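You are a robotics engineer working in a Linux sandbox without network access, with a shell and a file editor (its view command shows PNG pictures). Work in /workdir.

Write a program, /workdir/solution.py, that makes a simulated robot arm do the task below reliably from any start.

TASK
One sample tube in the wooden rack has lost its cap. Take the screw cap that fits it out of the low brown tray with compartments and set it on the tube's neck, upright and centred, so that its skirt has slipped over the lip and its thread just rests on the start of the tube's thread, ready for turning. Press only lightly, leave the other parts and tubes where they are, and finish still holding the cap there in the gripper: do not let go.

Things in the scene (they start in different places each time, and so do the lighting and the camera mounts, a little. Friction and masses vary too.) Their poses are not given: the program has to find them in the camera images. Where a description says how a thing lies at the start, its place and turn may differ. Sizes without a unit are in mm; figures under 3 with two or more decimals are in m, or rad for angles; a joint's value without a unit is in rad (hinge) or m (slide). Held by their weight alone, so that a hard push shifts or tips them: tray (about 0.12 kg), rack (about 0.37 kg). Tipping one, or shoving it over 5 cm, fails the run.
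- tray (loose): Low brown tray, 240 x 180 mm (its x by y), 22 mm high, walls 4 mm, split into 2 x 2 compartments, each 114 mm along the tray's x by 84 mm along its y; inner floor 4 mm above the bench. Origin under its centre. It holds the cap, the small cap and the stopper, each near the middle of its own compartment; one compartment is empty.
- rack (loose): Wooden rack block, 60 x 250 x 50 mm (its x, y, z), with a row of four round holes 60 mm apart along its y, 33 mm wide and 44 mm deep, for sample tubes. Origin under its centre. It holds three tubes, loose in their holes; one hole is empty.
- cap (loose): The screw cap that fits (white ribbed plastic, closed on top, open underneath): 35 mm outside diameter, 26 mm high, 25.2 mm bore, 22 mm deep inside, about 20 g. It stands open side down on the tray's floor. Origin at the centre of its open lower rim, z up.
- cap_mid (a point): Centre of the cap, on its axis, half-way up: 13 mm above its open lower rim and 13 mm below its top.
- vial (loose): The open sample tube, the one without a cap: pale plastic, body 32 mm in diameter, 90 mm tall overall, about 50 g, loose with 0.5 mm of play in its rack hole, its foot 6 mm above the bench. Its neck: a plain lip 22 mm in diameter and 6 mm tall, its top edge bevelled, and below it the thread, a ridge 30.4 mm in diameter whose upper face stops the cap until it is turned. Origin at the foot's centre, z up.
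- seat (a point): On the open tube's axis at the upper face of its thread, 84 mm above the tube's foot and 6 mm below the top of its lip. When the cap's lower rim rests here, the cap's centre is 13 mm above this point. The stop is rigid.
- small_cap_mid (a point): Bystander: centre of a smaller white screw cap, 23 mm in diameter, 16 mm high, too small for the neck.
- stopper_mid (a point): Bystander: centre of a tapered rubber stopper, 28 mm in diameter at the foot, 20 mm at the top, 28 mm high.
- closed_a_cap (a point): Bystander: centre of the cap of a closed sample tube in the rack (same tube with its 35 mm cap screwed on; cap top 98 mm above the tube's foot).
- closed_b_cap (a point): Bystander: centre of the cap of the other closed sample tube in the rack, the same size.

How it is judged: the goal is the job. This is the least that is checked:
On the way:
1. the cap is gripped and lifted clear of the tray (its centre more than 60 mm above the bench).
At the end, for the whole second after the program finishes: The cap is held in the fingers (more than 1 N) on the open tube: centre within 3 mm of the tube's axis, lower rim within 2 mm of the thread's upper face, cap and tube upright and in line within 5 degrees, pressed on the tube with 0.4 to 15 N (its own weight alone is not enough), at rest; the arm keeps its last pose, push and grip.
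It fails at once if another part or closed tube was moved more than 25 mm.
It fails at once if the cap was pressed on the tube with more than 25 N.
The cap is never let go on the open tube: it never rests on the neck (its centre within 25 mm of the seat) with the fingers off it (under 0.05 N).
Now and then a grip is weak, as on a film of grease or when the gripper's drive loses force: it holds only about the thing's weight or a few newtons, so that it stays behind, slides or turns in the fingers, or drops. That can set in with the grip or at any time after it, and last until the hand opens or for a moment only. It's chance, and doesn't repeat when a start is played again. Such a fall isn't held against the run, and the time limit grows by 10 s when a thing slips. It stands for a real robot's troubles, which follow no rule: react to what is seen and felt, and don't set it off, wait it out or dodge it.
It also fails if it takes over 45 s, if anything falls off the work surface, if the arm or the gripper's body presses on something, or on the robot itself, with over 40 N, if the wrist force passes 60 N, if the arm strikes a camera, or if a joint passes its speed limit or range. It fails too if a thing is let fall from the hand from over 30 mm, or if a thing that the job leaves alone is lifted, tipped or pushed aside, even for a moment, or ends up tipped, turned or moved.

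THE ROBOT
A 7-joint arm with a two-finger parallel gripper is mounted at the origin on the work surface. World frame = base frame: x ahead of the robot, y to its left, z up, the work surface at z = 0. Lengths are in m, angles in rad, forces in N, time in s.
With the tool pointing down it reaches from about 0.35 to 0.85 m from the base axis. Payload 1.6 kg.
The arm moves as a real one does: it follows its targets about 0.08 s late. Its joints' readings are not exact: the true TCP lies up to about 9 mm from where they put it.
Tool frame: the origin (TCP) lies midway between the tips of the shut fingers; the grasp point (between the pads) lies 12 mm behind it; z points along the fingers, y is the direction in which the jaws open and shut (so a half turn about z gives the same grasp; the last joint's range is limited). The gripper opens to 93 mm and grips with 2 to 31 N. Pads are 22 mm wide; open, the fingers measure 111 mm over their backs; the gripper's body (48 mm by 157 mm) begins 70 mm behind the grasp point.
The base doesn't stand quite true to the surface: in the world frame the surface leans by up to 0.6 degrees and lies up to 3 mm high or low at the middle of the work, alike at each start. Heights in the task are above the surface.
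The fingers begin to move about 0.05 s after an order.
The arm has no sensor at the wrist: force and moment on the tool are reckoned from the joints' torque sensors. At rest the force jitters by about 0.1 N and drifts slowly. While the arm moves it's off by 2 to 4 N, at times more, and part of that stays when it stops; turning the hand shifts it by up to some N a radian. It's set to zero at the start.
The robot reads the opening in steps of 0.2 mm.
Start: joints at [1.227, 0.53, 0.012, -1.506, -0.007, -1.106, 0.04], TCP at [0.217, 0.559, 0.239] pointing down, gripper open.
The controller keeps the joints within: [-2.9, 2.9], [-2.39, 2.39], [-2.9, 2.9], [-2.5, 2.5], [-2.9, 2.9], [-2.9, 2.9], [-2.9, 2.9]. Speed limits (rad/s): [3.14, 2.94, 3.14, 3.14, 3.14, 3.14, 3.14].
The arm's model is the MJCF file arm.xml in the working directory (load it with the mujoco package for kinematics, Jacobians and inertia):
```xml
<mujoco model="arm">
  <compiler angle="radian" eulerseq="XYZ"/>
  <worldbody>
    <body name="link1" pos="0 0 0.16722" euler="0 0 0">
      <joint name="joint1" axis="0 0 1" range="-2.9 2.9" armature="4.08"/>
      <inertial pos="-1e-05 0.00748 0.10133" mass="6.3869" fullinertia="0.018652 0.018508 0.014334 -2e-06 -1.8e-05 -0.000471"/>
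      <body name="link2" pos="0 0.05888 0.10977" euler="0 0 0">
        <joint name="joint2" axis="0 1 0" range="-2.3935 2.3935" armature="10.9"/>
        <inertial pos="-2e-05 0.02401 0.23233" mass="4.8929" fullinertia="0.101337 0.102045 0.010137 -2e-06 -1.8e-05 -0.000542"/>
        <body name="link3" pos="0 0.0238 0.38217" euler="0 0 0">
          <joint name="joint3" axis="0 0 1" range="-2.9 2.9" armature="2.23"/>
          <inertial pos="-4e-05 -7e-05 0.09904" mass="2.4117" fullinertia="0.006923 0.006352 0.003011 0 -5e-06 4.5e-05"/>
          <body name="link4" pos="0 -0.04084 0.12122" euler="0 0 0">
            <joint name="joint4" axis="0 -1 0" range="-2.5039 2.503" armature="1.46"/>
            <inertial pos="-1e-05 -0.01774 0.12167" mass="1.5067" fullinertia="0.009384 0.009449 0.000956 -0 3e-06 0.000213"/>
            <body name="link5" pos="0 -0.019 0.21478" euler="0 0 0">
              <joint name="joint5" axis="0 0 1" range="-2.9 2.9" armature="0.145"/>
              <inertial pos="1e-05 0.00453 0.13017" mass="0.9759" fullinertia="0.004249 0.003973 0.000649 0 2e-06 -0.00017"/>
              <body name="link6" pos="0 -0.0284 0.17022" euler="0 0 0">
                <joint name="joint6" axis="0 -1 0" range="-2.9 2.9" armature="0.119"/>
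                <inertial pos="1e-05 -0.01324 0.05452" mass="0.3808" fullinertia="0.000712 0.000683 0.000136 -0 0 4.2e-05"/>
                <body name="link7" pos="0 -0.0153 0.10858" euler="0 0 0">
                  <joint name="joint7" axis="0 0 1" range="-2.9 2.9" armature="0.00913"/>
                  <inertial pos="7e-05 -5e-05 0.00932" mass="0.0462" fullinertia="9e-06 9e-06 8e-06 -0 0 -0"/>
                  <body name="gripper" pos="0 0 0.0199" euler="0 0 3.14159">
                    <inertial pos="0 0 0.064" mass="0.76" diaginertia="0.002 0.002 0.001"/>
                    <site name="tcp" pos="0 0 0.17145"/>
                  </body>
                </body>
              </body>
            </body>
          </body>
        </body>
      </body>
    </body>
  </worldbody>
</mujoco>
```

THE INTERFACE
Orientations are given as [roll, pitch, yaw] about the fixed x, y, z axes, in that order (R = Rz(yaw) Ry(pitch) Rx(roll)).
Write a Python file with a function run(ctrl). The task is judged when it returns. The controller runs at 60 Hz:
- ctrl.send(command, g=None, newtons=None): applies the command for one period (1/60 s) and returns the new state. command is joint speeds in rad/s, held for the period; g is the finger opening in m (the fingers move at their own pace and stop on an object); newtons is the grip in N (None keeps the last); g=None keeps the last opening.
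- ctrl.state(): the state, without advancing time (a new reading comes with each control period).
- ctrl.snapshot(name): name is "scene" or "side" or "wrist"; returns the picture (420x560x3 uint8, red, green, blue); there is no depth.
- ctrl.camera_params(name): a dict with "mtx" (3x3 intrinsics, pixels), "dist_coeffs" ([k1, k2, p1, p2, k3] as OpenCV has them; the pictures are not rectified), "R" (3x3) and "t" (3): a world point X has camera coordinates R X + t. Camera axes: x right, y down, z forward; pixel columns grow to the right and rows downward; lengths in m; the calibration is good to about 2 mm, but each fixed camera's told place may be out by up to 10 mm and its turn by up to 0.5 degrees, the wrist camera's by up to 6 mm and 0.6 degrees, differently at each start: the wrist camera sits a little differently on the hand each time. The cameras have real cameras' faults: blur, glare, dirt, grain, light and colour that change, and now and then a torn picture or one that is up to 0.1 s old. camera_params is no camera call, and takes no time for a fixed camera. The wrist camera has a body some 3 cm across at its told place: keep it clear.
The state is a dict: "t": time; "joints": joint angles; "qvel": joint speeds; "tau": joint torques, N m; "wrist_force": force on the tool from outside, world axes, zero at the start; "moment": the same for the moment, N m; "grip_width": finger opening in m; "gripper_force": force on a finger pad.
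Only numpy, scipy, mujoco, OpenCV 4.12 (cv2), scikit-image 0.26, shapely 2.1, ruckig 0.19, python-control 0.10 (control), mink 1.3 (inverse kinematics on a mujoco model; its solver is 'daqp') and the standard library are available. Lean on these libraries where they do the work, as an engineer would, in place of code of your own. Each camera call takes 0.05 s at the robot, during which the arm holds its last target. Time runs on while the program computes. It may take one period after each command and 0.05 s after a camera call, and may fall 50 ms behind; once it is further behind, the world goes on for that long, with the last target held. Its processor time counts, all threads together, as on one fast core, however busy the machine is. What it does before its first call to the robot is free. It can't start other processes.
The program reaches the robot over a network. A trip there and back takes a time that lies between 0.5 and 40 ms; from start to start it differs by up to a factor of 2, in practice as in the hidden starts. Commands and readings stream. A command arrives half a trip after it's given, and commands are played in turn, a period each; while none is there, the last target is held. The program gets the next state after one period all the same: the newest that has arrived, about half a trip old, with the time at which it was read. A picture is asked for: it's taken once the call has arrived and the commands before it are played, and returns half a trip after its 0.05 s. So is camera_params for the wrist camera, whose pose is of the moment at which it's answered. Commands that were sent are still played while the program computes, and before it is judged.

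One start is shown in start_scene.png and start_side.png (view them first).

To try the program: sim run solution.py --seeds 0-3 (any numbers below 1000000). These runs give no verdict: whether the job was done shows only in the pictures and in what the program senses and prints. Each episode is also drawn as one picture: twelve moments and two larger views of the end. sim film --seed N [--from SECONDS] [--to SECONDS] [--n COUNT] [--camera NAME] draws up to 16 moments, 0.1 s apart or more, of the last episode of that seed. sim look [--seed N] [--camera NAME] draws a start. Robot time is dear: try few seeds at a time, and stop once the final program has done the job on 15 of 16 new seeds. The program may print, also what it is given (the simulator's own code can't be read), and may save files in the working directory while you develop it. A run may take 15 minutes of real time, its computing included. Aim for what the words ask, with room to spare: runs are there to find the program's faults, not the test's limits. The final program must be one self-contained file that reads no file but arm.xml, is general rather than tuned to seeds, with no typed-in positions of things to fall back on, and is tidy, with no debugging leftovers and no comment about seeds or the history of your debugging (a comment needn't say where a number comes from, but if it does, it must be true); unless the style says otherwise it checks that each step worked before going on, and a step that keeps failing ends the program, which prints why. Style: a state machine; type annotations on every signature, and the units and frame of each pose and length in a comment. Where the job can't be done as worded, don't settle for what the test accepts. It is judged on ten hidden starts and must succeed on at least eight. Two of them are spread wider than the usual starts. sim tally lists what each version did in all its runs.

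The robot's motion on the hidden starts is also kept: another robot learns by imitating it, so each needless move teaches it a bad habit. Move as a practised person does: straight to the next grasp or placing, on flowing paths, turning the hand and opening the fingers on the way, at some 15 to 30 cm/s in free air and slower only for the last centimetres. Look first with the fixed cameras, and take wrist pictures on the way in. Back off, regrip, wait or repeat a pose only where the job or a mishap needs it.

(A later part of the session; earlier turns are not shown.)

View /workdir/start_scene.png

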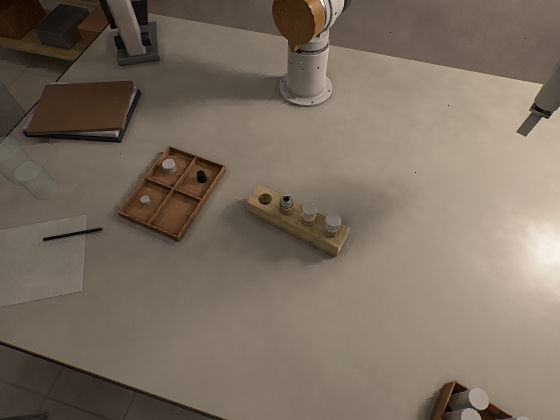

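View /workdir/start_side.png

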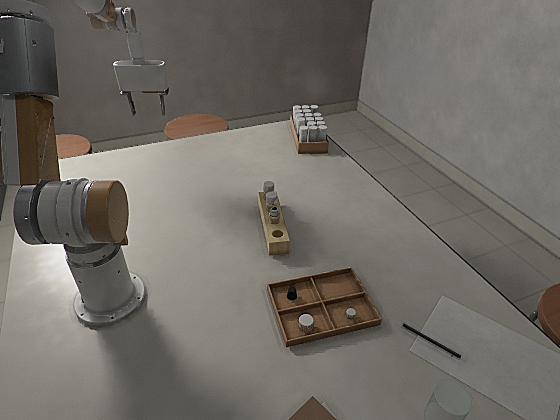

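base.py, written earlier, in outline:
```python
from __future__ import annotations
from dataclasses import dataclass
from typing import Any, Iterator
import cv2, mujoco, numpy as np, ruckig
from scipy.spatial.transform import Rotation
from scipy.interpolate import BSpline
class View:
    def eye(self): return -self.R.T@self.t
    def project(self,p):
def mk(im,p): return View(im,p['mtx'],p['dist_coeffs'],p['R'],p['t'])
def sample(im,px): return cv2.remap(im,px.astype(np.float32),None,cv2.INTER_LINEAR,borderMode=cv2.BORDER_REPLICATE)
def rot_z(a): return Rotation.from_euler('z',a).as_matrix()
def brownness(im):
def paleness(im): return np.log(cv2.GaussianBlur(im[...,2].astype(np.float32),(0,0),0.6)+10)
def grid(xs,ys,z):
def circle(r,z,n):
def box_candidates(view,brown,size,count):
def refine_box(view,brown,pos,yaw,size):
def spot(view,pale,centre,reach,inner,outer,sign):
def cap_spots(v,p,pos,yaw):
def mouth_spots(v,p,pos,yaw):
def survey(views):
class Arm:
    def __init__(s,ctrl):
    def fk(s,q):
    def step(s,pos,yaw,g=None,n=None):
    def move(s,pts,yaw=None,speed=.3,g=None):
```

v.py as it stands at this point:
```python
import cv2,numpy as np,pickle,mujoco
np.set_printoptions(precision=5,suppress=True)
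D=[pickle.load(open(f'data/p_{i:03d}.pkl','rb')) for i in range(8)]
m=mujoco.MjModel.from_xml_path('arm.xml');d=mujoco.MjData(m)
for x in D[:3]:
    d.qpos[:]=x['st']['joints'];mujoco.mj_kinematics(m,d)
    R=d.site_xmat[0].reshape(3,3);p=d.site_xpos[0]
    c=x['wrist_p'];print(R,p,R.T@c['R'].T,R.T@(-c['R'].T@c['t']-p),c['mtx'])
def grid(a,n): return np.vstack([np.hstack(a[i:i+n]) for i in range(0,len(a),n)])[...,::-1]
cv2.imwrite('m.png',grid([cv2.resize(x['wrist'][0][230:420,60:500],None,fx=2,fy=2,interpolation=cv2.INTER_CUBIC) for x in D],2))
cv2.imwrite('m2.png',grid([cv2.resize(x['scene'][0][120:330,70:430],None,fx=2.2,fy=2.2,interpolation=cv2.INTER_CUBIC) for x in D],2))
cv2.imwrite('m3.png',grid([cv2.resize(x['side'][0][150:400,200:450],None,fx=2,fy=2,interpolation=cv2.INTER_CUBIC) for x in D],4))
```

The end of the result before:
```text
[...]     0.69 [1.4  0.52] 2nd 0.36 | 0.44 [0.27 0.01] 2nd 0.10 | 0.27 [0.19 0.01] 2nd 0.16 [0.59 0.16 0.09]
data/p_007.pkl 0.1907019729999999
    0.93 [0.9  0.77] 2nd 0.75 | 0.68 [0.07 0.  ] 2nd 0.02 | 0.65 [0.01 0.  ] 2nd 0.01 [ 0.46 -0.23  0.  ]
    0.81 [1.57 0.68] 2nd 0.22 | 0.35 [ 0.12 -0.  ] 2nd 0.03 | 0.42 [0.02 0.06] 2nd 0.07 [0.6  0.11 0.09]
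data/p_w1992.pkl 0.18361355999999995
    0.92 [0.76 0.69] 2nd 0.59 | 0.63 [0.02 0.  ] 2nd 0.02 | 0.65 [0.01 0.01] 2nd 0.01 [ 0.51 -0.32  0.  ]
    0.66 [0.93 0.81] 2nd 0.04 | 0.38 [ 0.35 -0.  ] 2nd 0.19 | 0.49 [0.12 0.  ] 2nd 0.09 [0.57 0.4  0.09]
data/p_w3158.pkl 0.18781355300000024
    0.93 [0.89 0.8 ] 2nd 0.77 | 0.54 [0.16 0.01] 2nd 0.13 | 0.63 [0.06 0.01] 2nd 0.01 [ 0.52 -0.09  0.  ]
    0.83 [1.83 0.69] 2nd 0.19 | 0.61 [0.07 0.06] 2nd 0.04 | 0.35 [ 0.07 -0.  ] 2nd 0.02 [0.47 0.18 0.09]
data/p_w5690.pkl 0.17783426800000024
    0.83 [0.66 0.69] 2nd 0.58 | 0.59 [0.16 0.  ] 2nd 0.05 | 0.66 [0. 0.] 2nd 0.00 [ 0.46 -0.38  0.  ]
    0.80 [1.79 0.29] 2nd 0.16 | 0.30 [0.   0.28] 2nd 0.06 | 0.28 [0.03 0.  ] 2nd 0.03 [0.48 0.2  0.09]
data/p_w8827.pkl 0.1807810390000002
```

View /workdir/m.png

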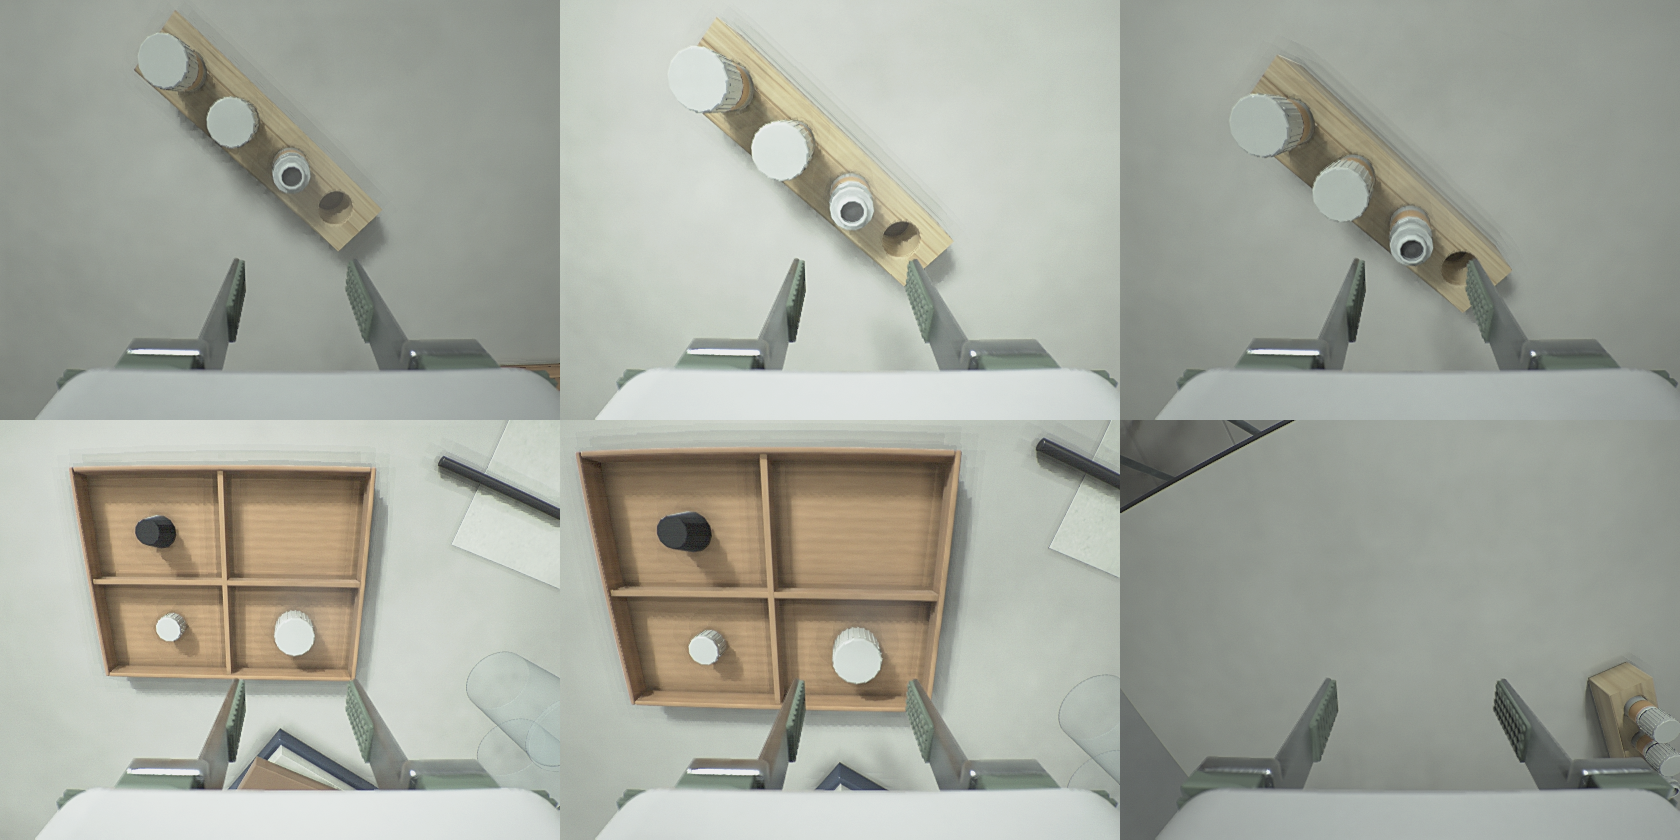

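```bash
cd /workdir; cat > v.py <<'E'
from base import *
import glob,pickle
np.set_printoptions(precision=2,suppress=True,linewidth=200)
a=[]
def crop(s,p):
    v=mk(s[1],s[2]);u=v.project(p).astype(int);return cv2.resize(s[1][u[1]-50:u[1]+50,u[0]-50:u[0]+50],None,fx=6,fy=6,interpolation=cv2.INTER_CUBIC)
d=pickle.load(open('data/p_w8827.pkl','rb'))
a=[crop(s,d['seat']) for s in d['shots'][:3]]
for k in ('8827','1992','3158'):
    e=pickle.load(open(f'data/p_w{k}.pkl','rb'));a.append(crop(e['shots'][4],e['cap']+UP*.013))
cv2.imwrite('m.png',np.vstack([np.hstack(a[:3]),np.hstack(a[3:])])[...,::-1])
for l in d['log'][::8]: print('%.2f'%l['t'],l['cmd']*1e3,(l['tcp']-l['cmd'])*1e3,l['wrist_force'],l['moment'],l['grip_width'])
E
python v.py; python -c "import matplotlib; print('mpl')"
```

View /workdir/m.png

```text
0.93 [217.26 558.98 238.3 ] [0.02 0.02 0.03] [ 0.07 -0.26  0.03] [0.01 0.   0.  ] 0.09317
1.06 [218.41 557.06 238.16] [-1.1   2.07  0.34] [-0.21 -0.44  0.22] [ 0.03 -0.    0.01] 0.078892
1.19 [224.6  546.72 237.4 ] [-5.31  9.11  0.59] [-0.62  0.55  1.46] [0.11 0.01 0.01] 0.061226
1.32 [237.16 525.75 235.8 ] [-9.68 16.12  0.77] [-0.21 -0.49  0.54] [ 0.08  0.02 -0.01] 0.060016
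1.46 [255.48 495.15 233.35] [-13.25  22.27   1.79] [-0.63  0.18  0.38] [0.05 0.   0.02] 0.060016
1.59 [275.92 461.02 230.42] [-14.24  23.75   2.59] [-0.19 -0.14  0.73] [ 0.05 -0.    0.  ] 0.060016
1.73 [296.41 426.81 227.24] [-14.    23.36   3.23] [ 0.53 -0.3   0.11] [ 0.    0.01 -0.04] 0.060016
1.86 [316.88 392.62 223.77] [-13.92  23.28   3.5 ] [-0.38  0.1   0.22] [-0.   -0.01  0.01] 0.060016
1.99 [337.34 358.46 219.94] [-13.97  23.23   3.71] [-0.53  0.19  1.42] [ 0.08 -0.04  0.03] 0.060016
2.12 [357.77 324.34 215.65] [-14.02  23.21   4.05] [-0.56  0.2   0.65] [ 0.03 -0.03  0.03] 0.060016
2.26 [378.17 290.28 210.74] [-14.04  23.15   4.53] [-0.26 -0.16  1.08] [ 0.06 -0.02  0.  ] 0.060016
2.39 [398.5  256.34 204.91] [-14.01  23.07   5.27] [-0.08  0.73  0.1 ] [ 0.   -0.01  0.02] 0.060016
2.52 [418.57 222.82 197.63] [-13.74  22.82   6.99] [-1.93  0.8   0.2 ] [-0.02 -0.03  0.11] 0.060016
2.66 [435.65 194.3  188.82] [-11.24  18.61   8.1 ] [-0.91 -0.34  0.54] [-0.01 -0.05  0.06] 0.060016
2.79 [446.19 176.7  179.35] [-6.36 10.23  8.17] [-0.39  0.03  1.6 ] [ 0.02 -0.08  0.05] 0.060016
2.92 [449.4  171.34 171.47] [-1.19  1.58  6.13] [-0.66 -0.03  0.41] [-0.04 -0.06  0.07] 0.060016
3.06 [449.48 171.21 170.  ] [-0.27 -0.61  0.43] [-0.55  0.16  0.23] [ 0.01 -0.03  0.04] 0.060016
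3.19 [449.48 171.21 170.  ] [-0.17 -0.08 -0.1 ] [-1.3  -0.26  0.77] [ 0.04 -0.04  0.06] 0.060016
3.33 [449.48 171.21 170.  ] [-0.15  0.18  0.2 ] [-1.21 -0.82  0.08] [ 0.02 -0.03  0.04] 0.060016
3.55 [449.64 171.38 169.38] [-0.31 -0.03  0.81] [-1.22 -0.68  0.1 ] [ 0.01 -0.02  0.04] 0.060016
3.68 [451.43 173.33 162.32] [-0.96 -1.41  6.83] [-1.36 -0.4   0.99] [ 0.03 -0.03  0.05] 0.060016
3.82 [455.06 177.26 148.05] [-1.18 -2.36 12.06] [-0.54 -0.88  1.33] [ 0.06 -0.02  0.  ] 0.060016
3.95 [458.4  180.88 134.91] [-1.22 -1.99  8.61] [-0.77  0.5   2.09] [ 0.1  -0.08  0.06] 0.060016
4.08 [459.6  182.19 130.18] [-0.89 -0.75  0.51] [-1.17 -0.58  0.94] [ 0.1  -0.07  0.04] 0.060016
4.22 [459.65 182.24 130.  ] [-0.07 -0.02 -1.21] [-0.78 -0.23  1.84] [ 0.1  -0.07  0.04] 0.060016
4.35 [459.65 182.24 130.  ] [0.52 0.25 0.51] [-0.66 -0.94  0.45] [ 0.03 -0.02  0.01] 0.060016
4.57 [459.66 182.25 130.  ] [0.58 0.26 0.89] [-0.4  -0.95  0.43] [ 0.03 -0.02 -0.01] 0.060016
4.70 [461.69 184.45 129.4 ] [-1.47 -1.88  1.45] [ 0.07 -1.08  0.44] [ 0.03 -0.   -0.03] 0.060016
4.83 [468.45 191.78 127.4 ] [-5.2  -5.79  2.68] [-1.62  0.56  0.79] [-0.01 -0.02  0.08] 0.060016
4.97 [474.94 198.81 125.49] [-3.53 -4.36  1.8 ] [-1.21 -1.29  0.42] [ 0.06 -0.05  0.04] 0.060016
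5.10 [476.59 200.61 125.  ] [-0.17 -0.31 -0.74] [-1.7  -0.74  0.9 ] [ 0.09 -0.08  0.07] 0.060016
5.23 [476.6  200.61 125.  ] [ 0.16  0.25 -0.76] [-1.2  -0.94  0.38] [ 0.04 -0.03  0.04] 0.060016
5.37 [476.6  200.61 125.  ] [0.41 0.35 0.25] [-1.61 -0.65  0.48] [ 0.03 -0.05  0.07] 0.060016
5.58 [476.6  200.61 125.2 ] [0.46 0.39 0.27] [-1.67 -0.85  0.59] [ 0.04 -0.04  0.06] 0.060016
5.72 [476.56 198.75 129.88] [-0.09  1.93 -4.05] [-0.8  -0.66  0.23] [ 0.05 -0.04  0.02] 0.060016
5.85 [476.28 184.93 139.01] [-0.28 11.27 -7.42] [-0.51 -0.5  -0.04] [ 0.07 -0.   -0.01] 0.060016
5.98 [475.72 157.22 147.88] [ 1.69 21.33 -5.3 ] [-0.79  1.07  0.44] [ 0.05 -0.04  0.05] 0.060016
6.12 [474.97 119.71 155.45] [ 1.72 27.06 -3.62] [-1.58  1.38  1.01] [ 0.05 -0.05  0.1 ] 0.060016
6.25 [474.17  80.12 161.08] [ 1.7  27.52 -1.95] [-1.86  0.24  0.38] [ 0.01 -0.04  0.1 ] 0.060016
6.38 [473.37  40.34 165.27] [ 1.64 27.23 -0.84] [-0.56 -0.94  0.58] [ 0.04 -0.03  0.  ] 0.060016
6.52 [472.56   0.47 168.36] [ 1.55 27.13 -0.16] [-0.75  0.68  1.26] [ 0.05 -0.04  0.05] 0.060016
6.65 [471.76 -39.46 170.52] [ 1.17 27.06  0.32] [-0.74  0.97  0.63] [ 0.   -0.04  0.06] 0.060016
6.78 [470.95 -79.43 171.8 ] [ 0.09 27.09  0.68] [-0.82  1.34  1.  ] [ 0.02 -0.04  0.07] 0.060016
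6.92 [ 470.15 -119.42  172.21] [ 0.27 27.09  1.84] [0.14 1.19 1.24] [ 0.02 -0.03  0.03] 0.060016
7.05 [ 469.34 -159.41  171.68] [ 0.14 27.12  2.5 ] [-0.24  0.3   0.98] [ 0.04 -0.04  0.01] 0.060016
7.18 [ 468.54 -199.36  170.07] [ 0.09 27.16  3.24] [-2.18  0.35  0.77] [ 0.02 -0.06  0.11] 0.060016
7.32 [ 467.73 -239.25  167.14] [ 0.01 27.13  4.23] [-1.    0.08  0.58] [ 0.01 -0.04  0.05] 0.060016
7.45 [ 466.93 -278.96  162.44] [ 0.03 27.07  5.61] [-0.77  1.88  0.2 ] [-0.04 -0.02  0.08] 0.060016
7.58 [ 466.14 -318.2   155.  ] [ 0.05 26.74  7.73] [-0.48  0.49  0.31] [-0.01 -0.01  0.03] 0.060016
7.72 [ 465.44 -353.07  143.6 ] [ 0.04 22.76 10.75] [-0.88  0.87  0.91] [-0.01 -0.03  0.08] 0.060016
7.85 [ 465.01 -374.5   129.11] [-0.56 12.14 12.27] [-0.5   0.43  0.26] [-0.07 -0.01  0.05] 0.060016
7.98 [ 464.89 -380.44  117.07] [-1.02  1.6   8.31] [-0.88 -2.03  1.33] [ 0.04 -0.06  0.02] 0.060016
8.12 [ 464.88 -380.68  114.02] [-0.69 -0.37  1.07] [ 0.31 -1.17  2.11] [ 0.12 -0.06 -0.04] 0.060016
8.25 [ 464.88 -380.68  114.  ] [-0.04 -0.33  0.66] [-0.22 -1.6   1.23] [ 0.09 -0.04 -0.03] 0.060016
8.38 [ 464.88 -380.68  114.  ] [ 0.3  -0.32  1.24] [-0.34 -1.77  0.99] [ 0.06 -0.04 -0.03] 0.060016
8.60 [ 464.88 -380.68  113.8 ] [ 0.31 -0.31  1.33] [-0.4  -1.55  0.72] [ 0.06 -0.04 -0.02] 0.060016
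8.73 [ 464.88 -380.68  108.68] [ 0.63 -0.59  5.42] [-1.51 -1.22  1.05] [ 0.06 -0.05  0.05] 0.060016
8.87 [ 464.88 -380.68   93.77] [ 1.2  -0.93 12.71] [-0.83 -0.8   2.02] [ 0.07 -0.06  0.03] 0.060016
9.00 [ 464.88 -380.68   76.34] [ 0.46 -0.25 12.23] [-0.18 -0.12  1.47] [ 0.07 -0.05  0.01] 0.060016
9.13 [ 464.88 -380.68   65.73] [-0.52  0.57  4.63] [-0.08 -1.27  2.04] [ 0.13 -0.06 -0.03] 0.060016
9.27 [ 464.88 -380.68   64.  ] [-0.59  0.69 -1.38] [-0.29  0.02  0.6 ] [ 0.06 -0.03  0.01] 0.060016
9.40 [ 464.88 -380.68   64.  ] [ 0.13  0.11 -0.42] [-1.13  0.62  1.31] [ 0.05 -0.05  0.07] 0.060016
9.53 [ 464.88 -380.68   64.  ] [ 0.46 -0.14  0.64] [-1.6   0.52  0.39] [ 0.   -0.05  0.09] 0.060016
mpl
```

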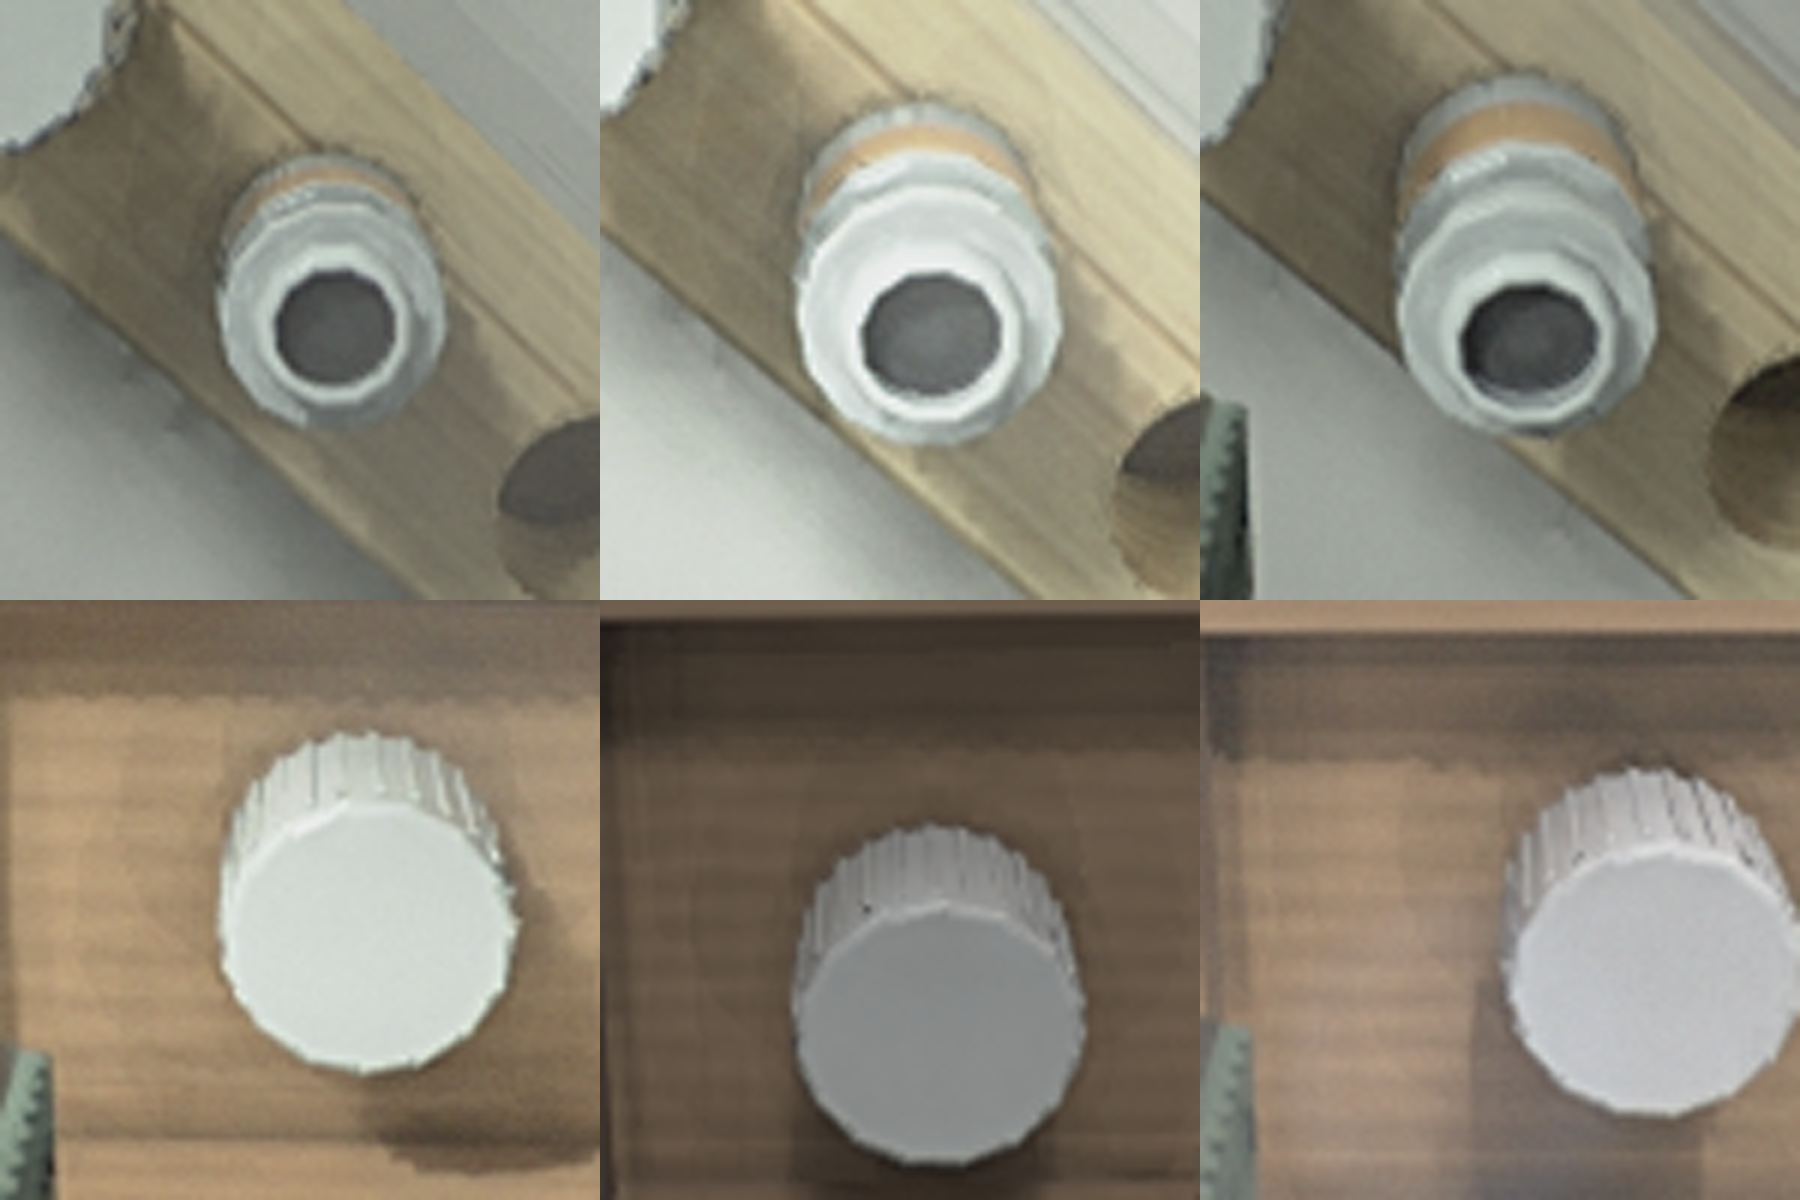

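```bash
cd /workdir; cat > v.py <<'E'
from base import *
import glob,pickle
import matplotlib; matplotlib.use('Agg'); import matplotlib.pyplot as plt
m=mujoco.MjModel.from_xml_path('arm.xml');dd=mujoco.MjData(m)
def fk(q):
    dd.qpos[:]=q;mujoco.mj_kinematics(m,dd);return dd.site_xpos[0].copy(),dd.site_xmat[0].reshape(3,3).copy()
d=pickle.load(open('data/p_w8827.pkl','rb'))
p,R=fk(d['st']['joints']);c=d['wrist_p']
fig,ax=plt.subplots(2,1,figsize=(19,18))
for a,im,w in zip(ax,(d['wrist'][0],d['shots'][2][1]),(.09317,.06)):
    v=View(im,c['mtx'],c['dist_coeffs'],c['R']@R,c['R']@p+c['t'])
    a.imshow(im,interpolation='bicubic')
    for s in(-1,1):
        u=v.project(np.array([[.011,s*w/2,0],[-.011,s*w/2,0],[-.011,s*w/2,-.035],[.011,s*w/2,-.035],[.011,s*w/2,0]]));a.plot(*u.T,'r',lw=.6)
    u=v.project(np.array([[.024,y,-.082] for y in np.linspace(-.07,.07,20)]));a.plot(*u.T,'r',lw=.6)
    a.set_xlim(130,450);a.set_ylim(390,245);a.set_xticks(range(130,450,10));a.set_yticks(range(250,390,10))
plt.tight_layout();plt.savefig('m.png')
E
python v.py
```

View /workdir/m.png

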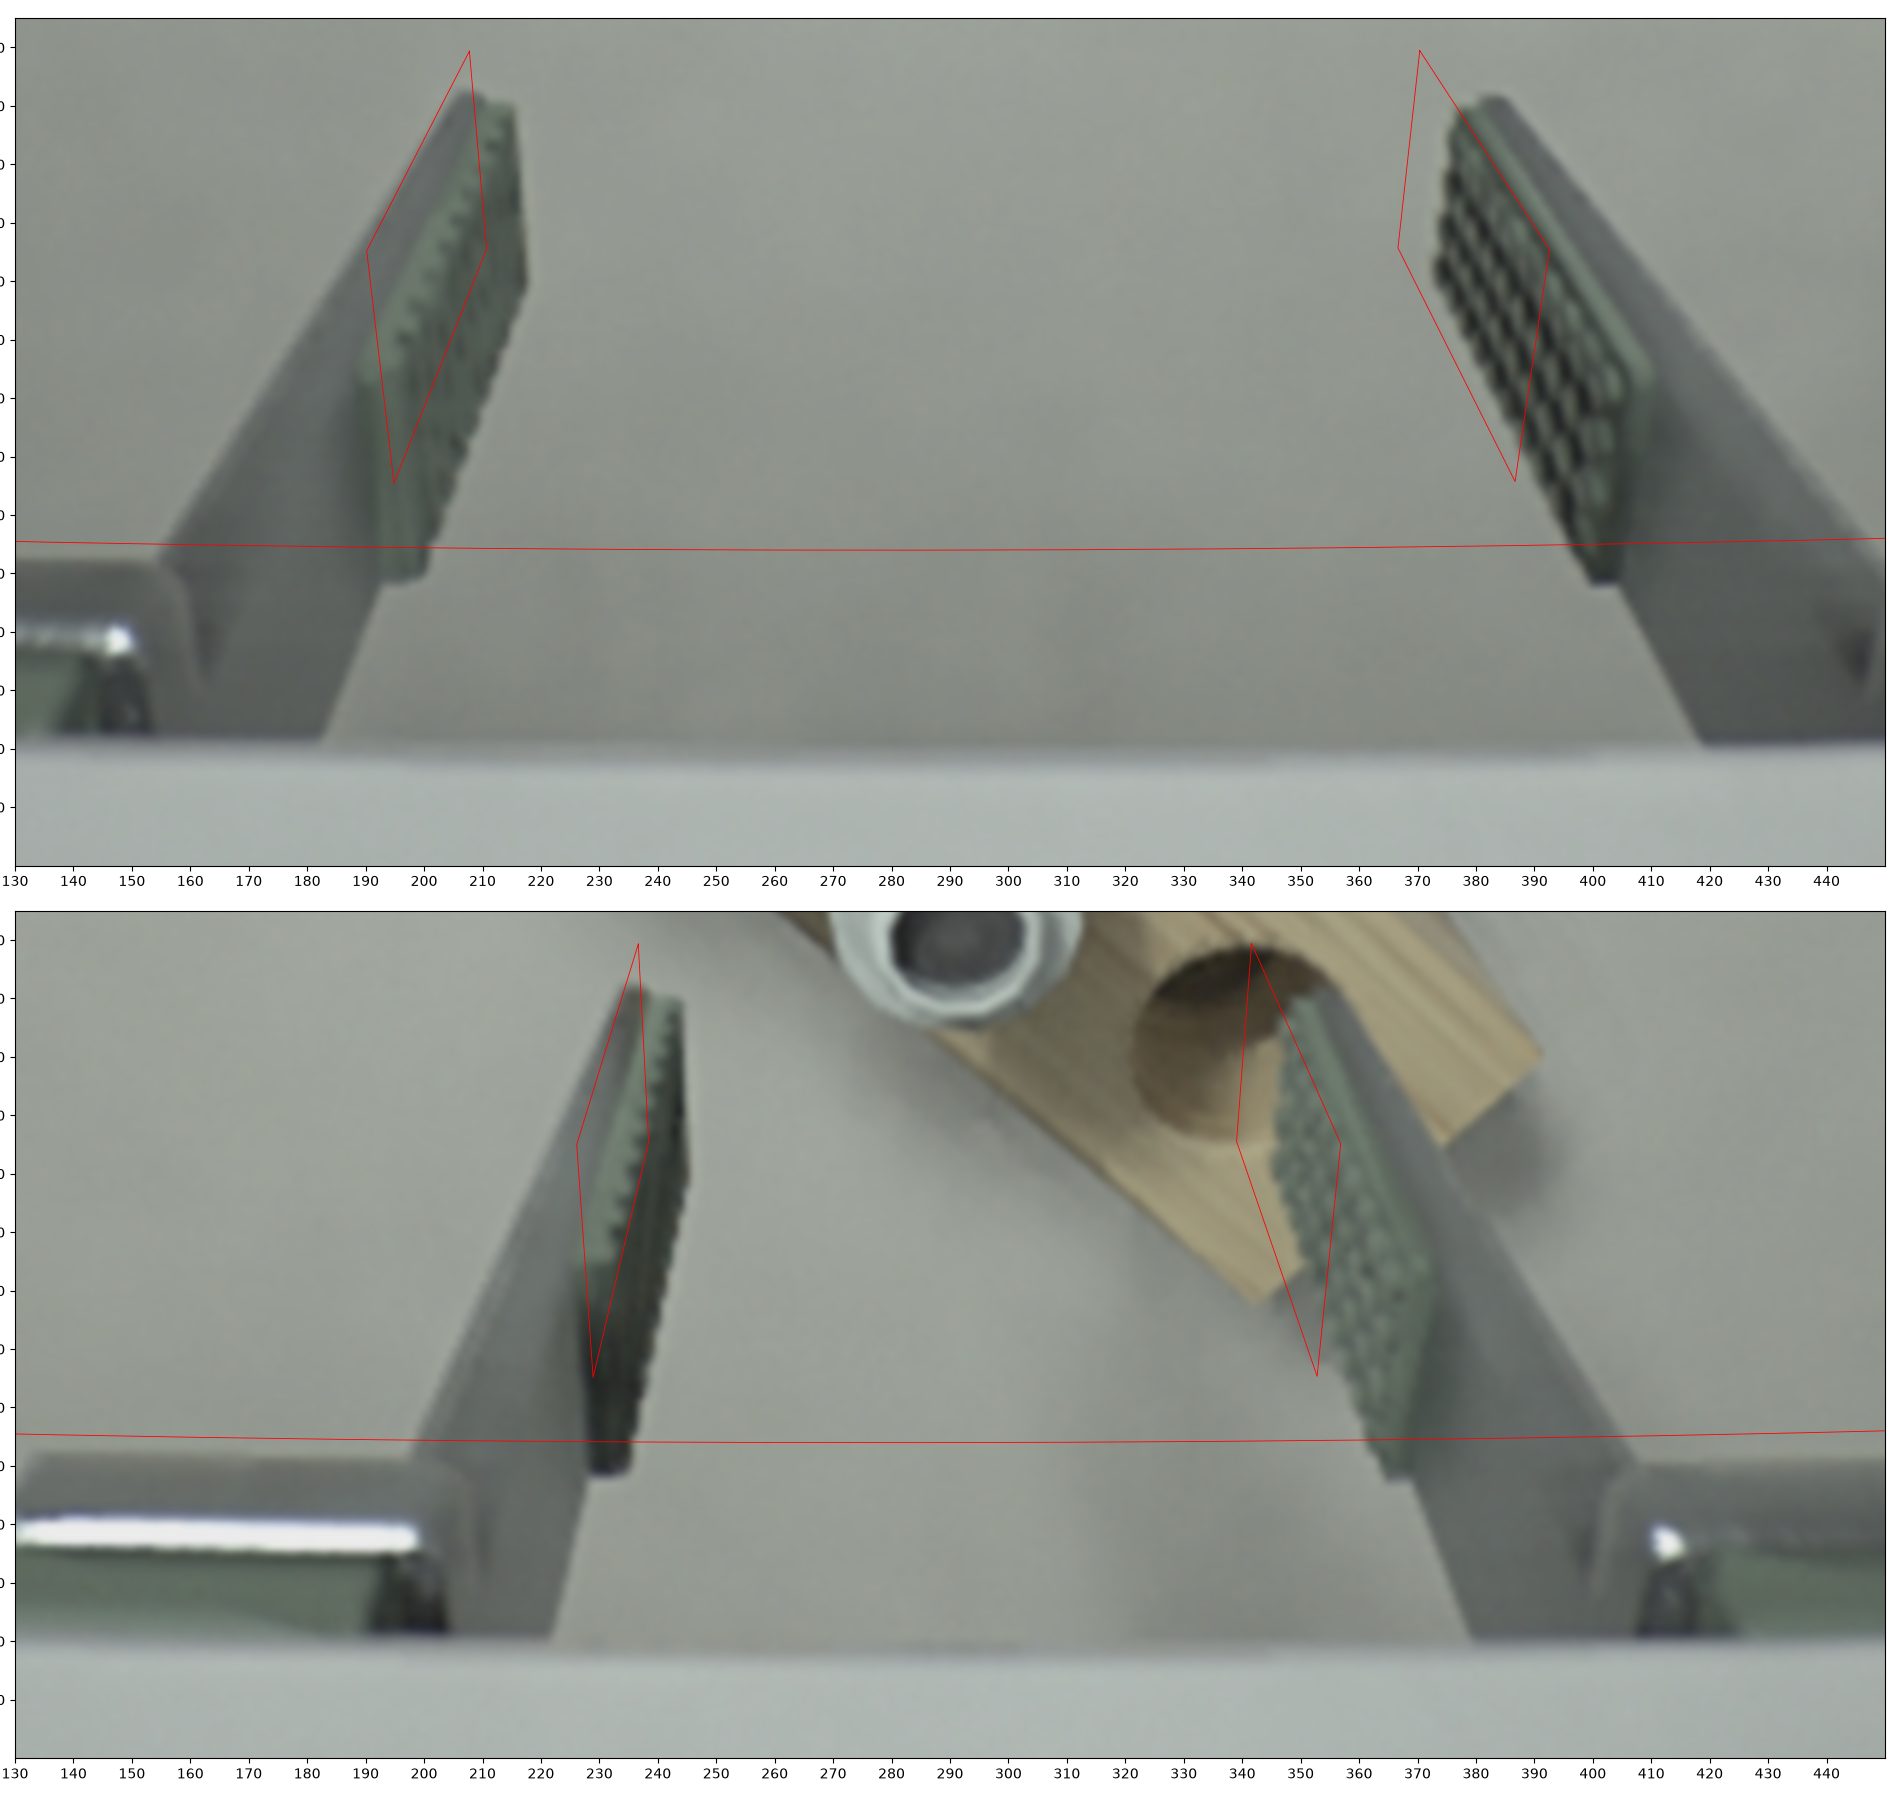

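```bash
cd /workdir; cat > v.py <<'E'
from base import *
import pickle
from scipy.optimize import least_squares
np.set_printoptions(precision=2,suppress=True,linewidth=200)
m=mujoco.MjModel.from_xml_path('arm.xml');dd=mujoco.MjData(m)
def fk(q):
    dd.qpos[:]=q;mujoco.mj_kinematics(m,dd);return dd.site_xpos[0].copy(),dd.site_xmat[0].reshape(3,3).copy()
d=pickle.load(open('data/p_w8827.pkl','rb'));p,R=fk(d['st']['joints']);c=d['wrist_p']
v=View(None,c['mtx'],c['dist_coeffs'],c['R']@R,c['R']@p+c['t'])
# outer base, outer tip, pad front tip, pad rear tip, pad rear top, finger rear at pad top, finger rear at body
top=np.array([[[157,557],[1885,570]],[[456,93],[1506,98]],[[515,103],[1458,107]],[[529,283],[1432,283]],[[426,577],[1590,582]],[[382,585],[1619,588]],[[322,738],[1703,742]]],float)
bot=np.array([[[410,1455],[1636,1462]],[[623,986],[1338,990]],[[683,997],[1291,1000]],[[691,1176],[1270,1176]],[[631,1471],[1388,1477]],[[588,1479],[1412,1481]],[[552,1634],[1473,1637]]],float)
top=np.stack([130+(top[...,0]-15)/5.844,245+(top[...,1]-18)/5.848],-1);bot=np.stack([130+(bot[...,0]-15)/5.844,245+(bot[...,1]-911)/5.848],-1)
def res(x):
    P=x[6:].reshape(-1,3)*1e-3;r=[];Q=Rotation.from_rotvec(np.radians(x[3:6])).as_matrix()
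    for o,w in((top,.09317),(bot,.06)):
        for i,s in enumerate((-1,1)):
            r.append((v.project(((P+[0,w/2,0])*[1,s,1])@Q.T+x[:3]*1e-3)-o[:,i]).ravel())
    P=P*1e3
    return np.r_[np.concatenate(r),x[3:6]/.6,P[2:5,1]*3,(P[2,2]+P[3,2])*5,(P[2,2]-P[3,2]),(P[2,0]+P[3,0])*5]
s=least_squares(res,np.r_[np.zeros(6),np.array([[12,10,-60],[9,6,0],[9,0,0],[-9,0,0],[-11,0,-45],[-11,3,-45],[-12,3,-60]]).ravel()])
print(s.x[:6],s.x[6:].reshape(-1,3),np.abs(s.fun).max())
E
python v.py
```

```text
[-4.82  3.93 -0.22 -0.46  0.02  0.09] [[  8.53  10.6  -60.72]
 [  9.3    6.31   3.52]
 [ 10.13   0.02  -0.1 ]
 [-10.13  -0.1    0.1 ]
 [ -9.05  -0.12 -42.55]
 [-11.26   3.33 -40.88]
 [-10.48   3.15 -56.85]] 1.2658578289896525
```

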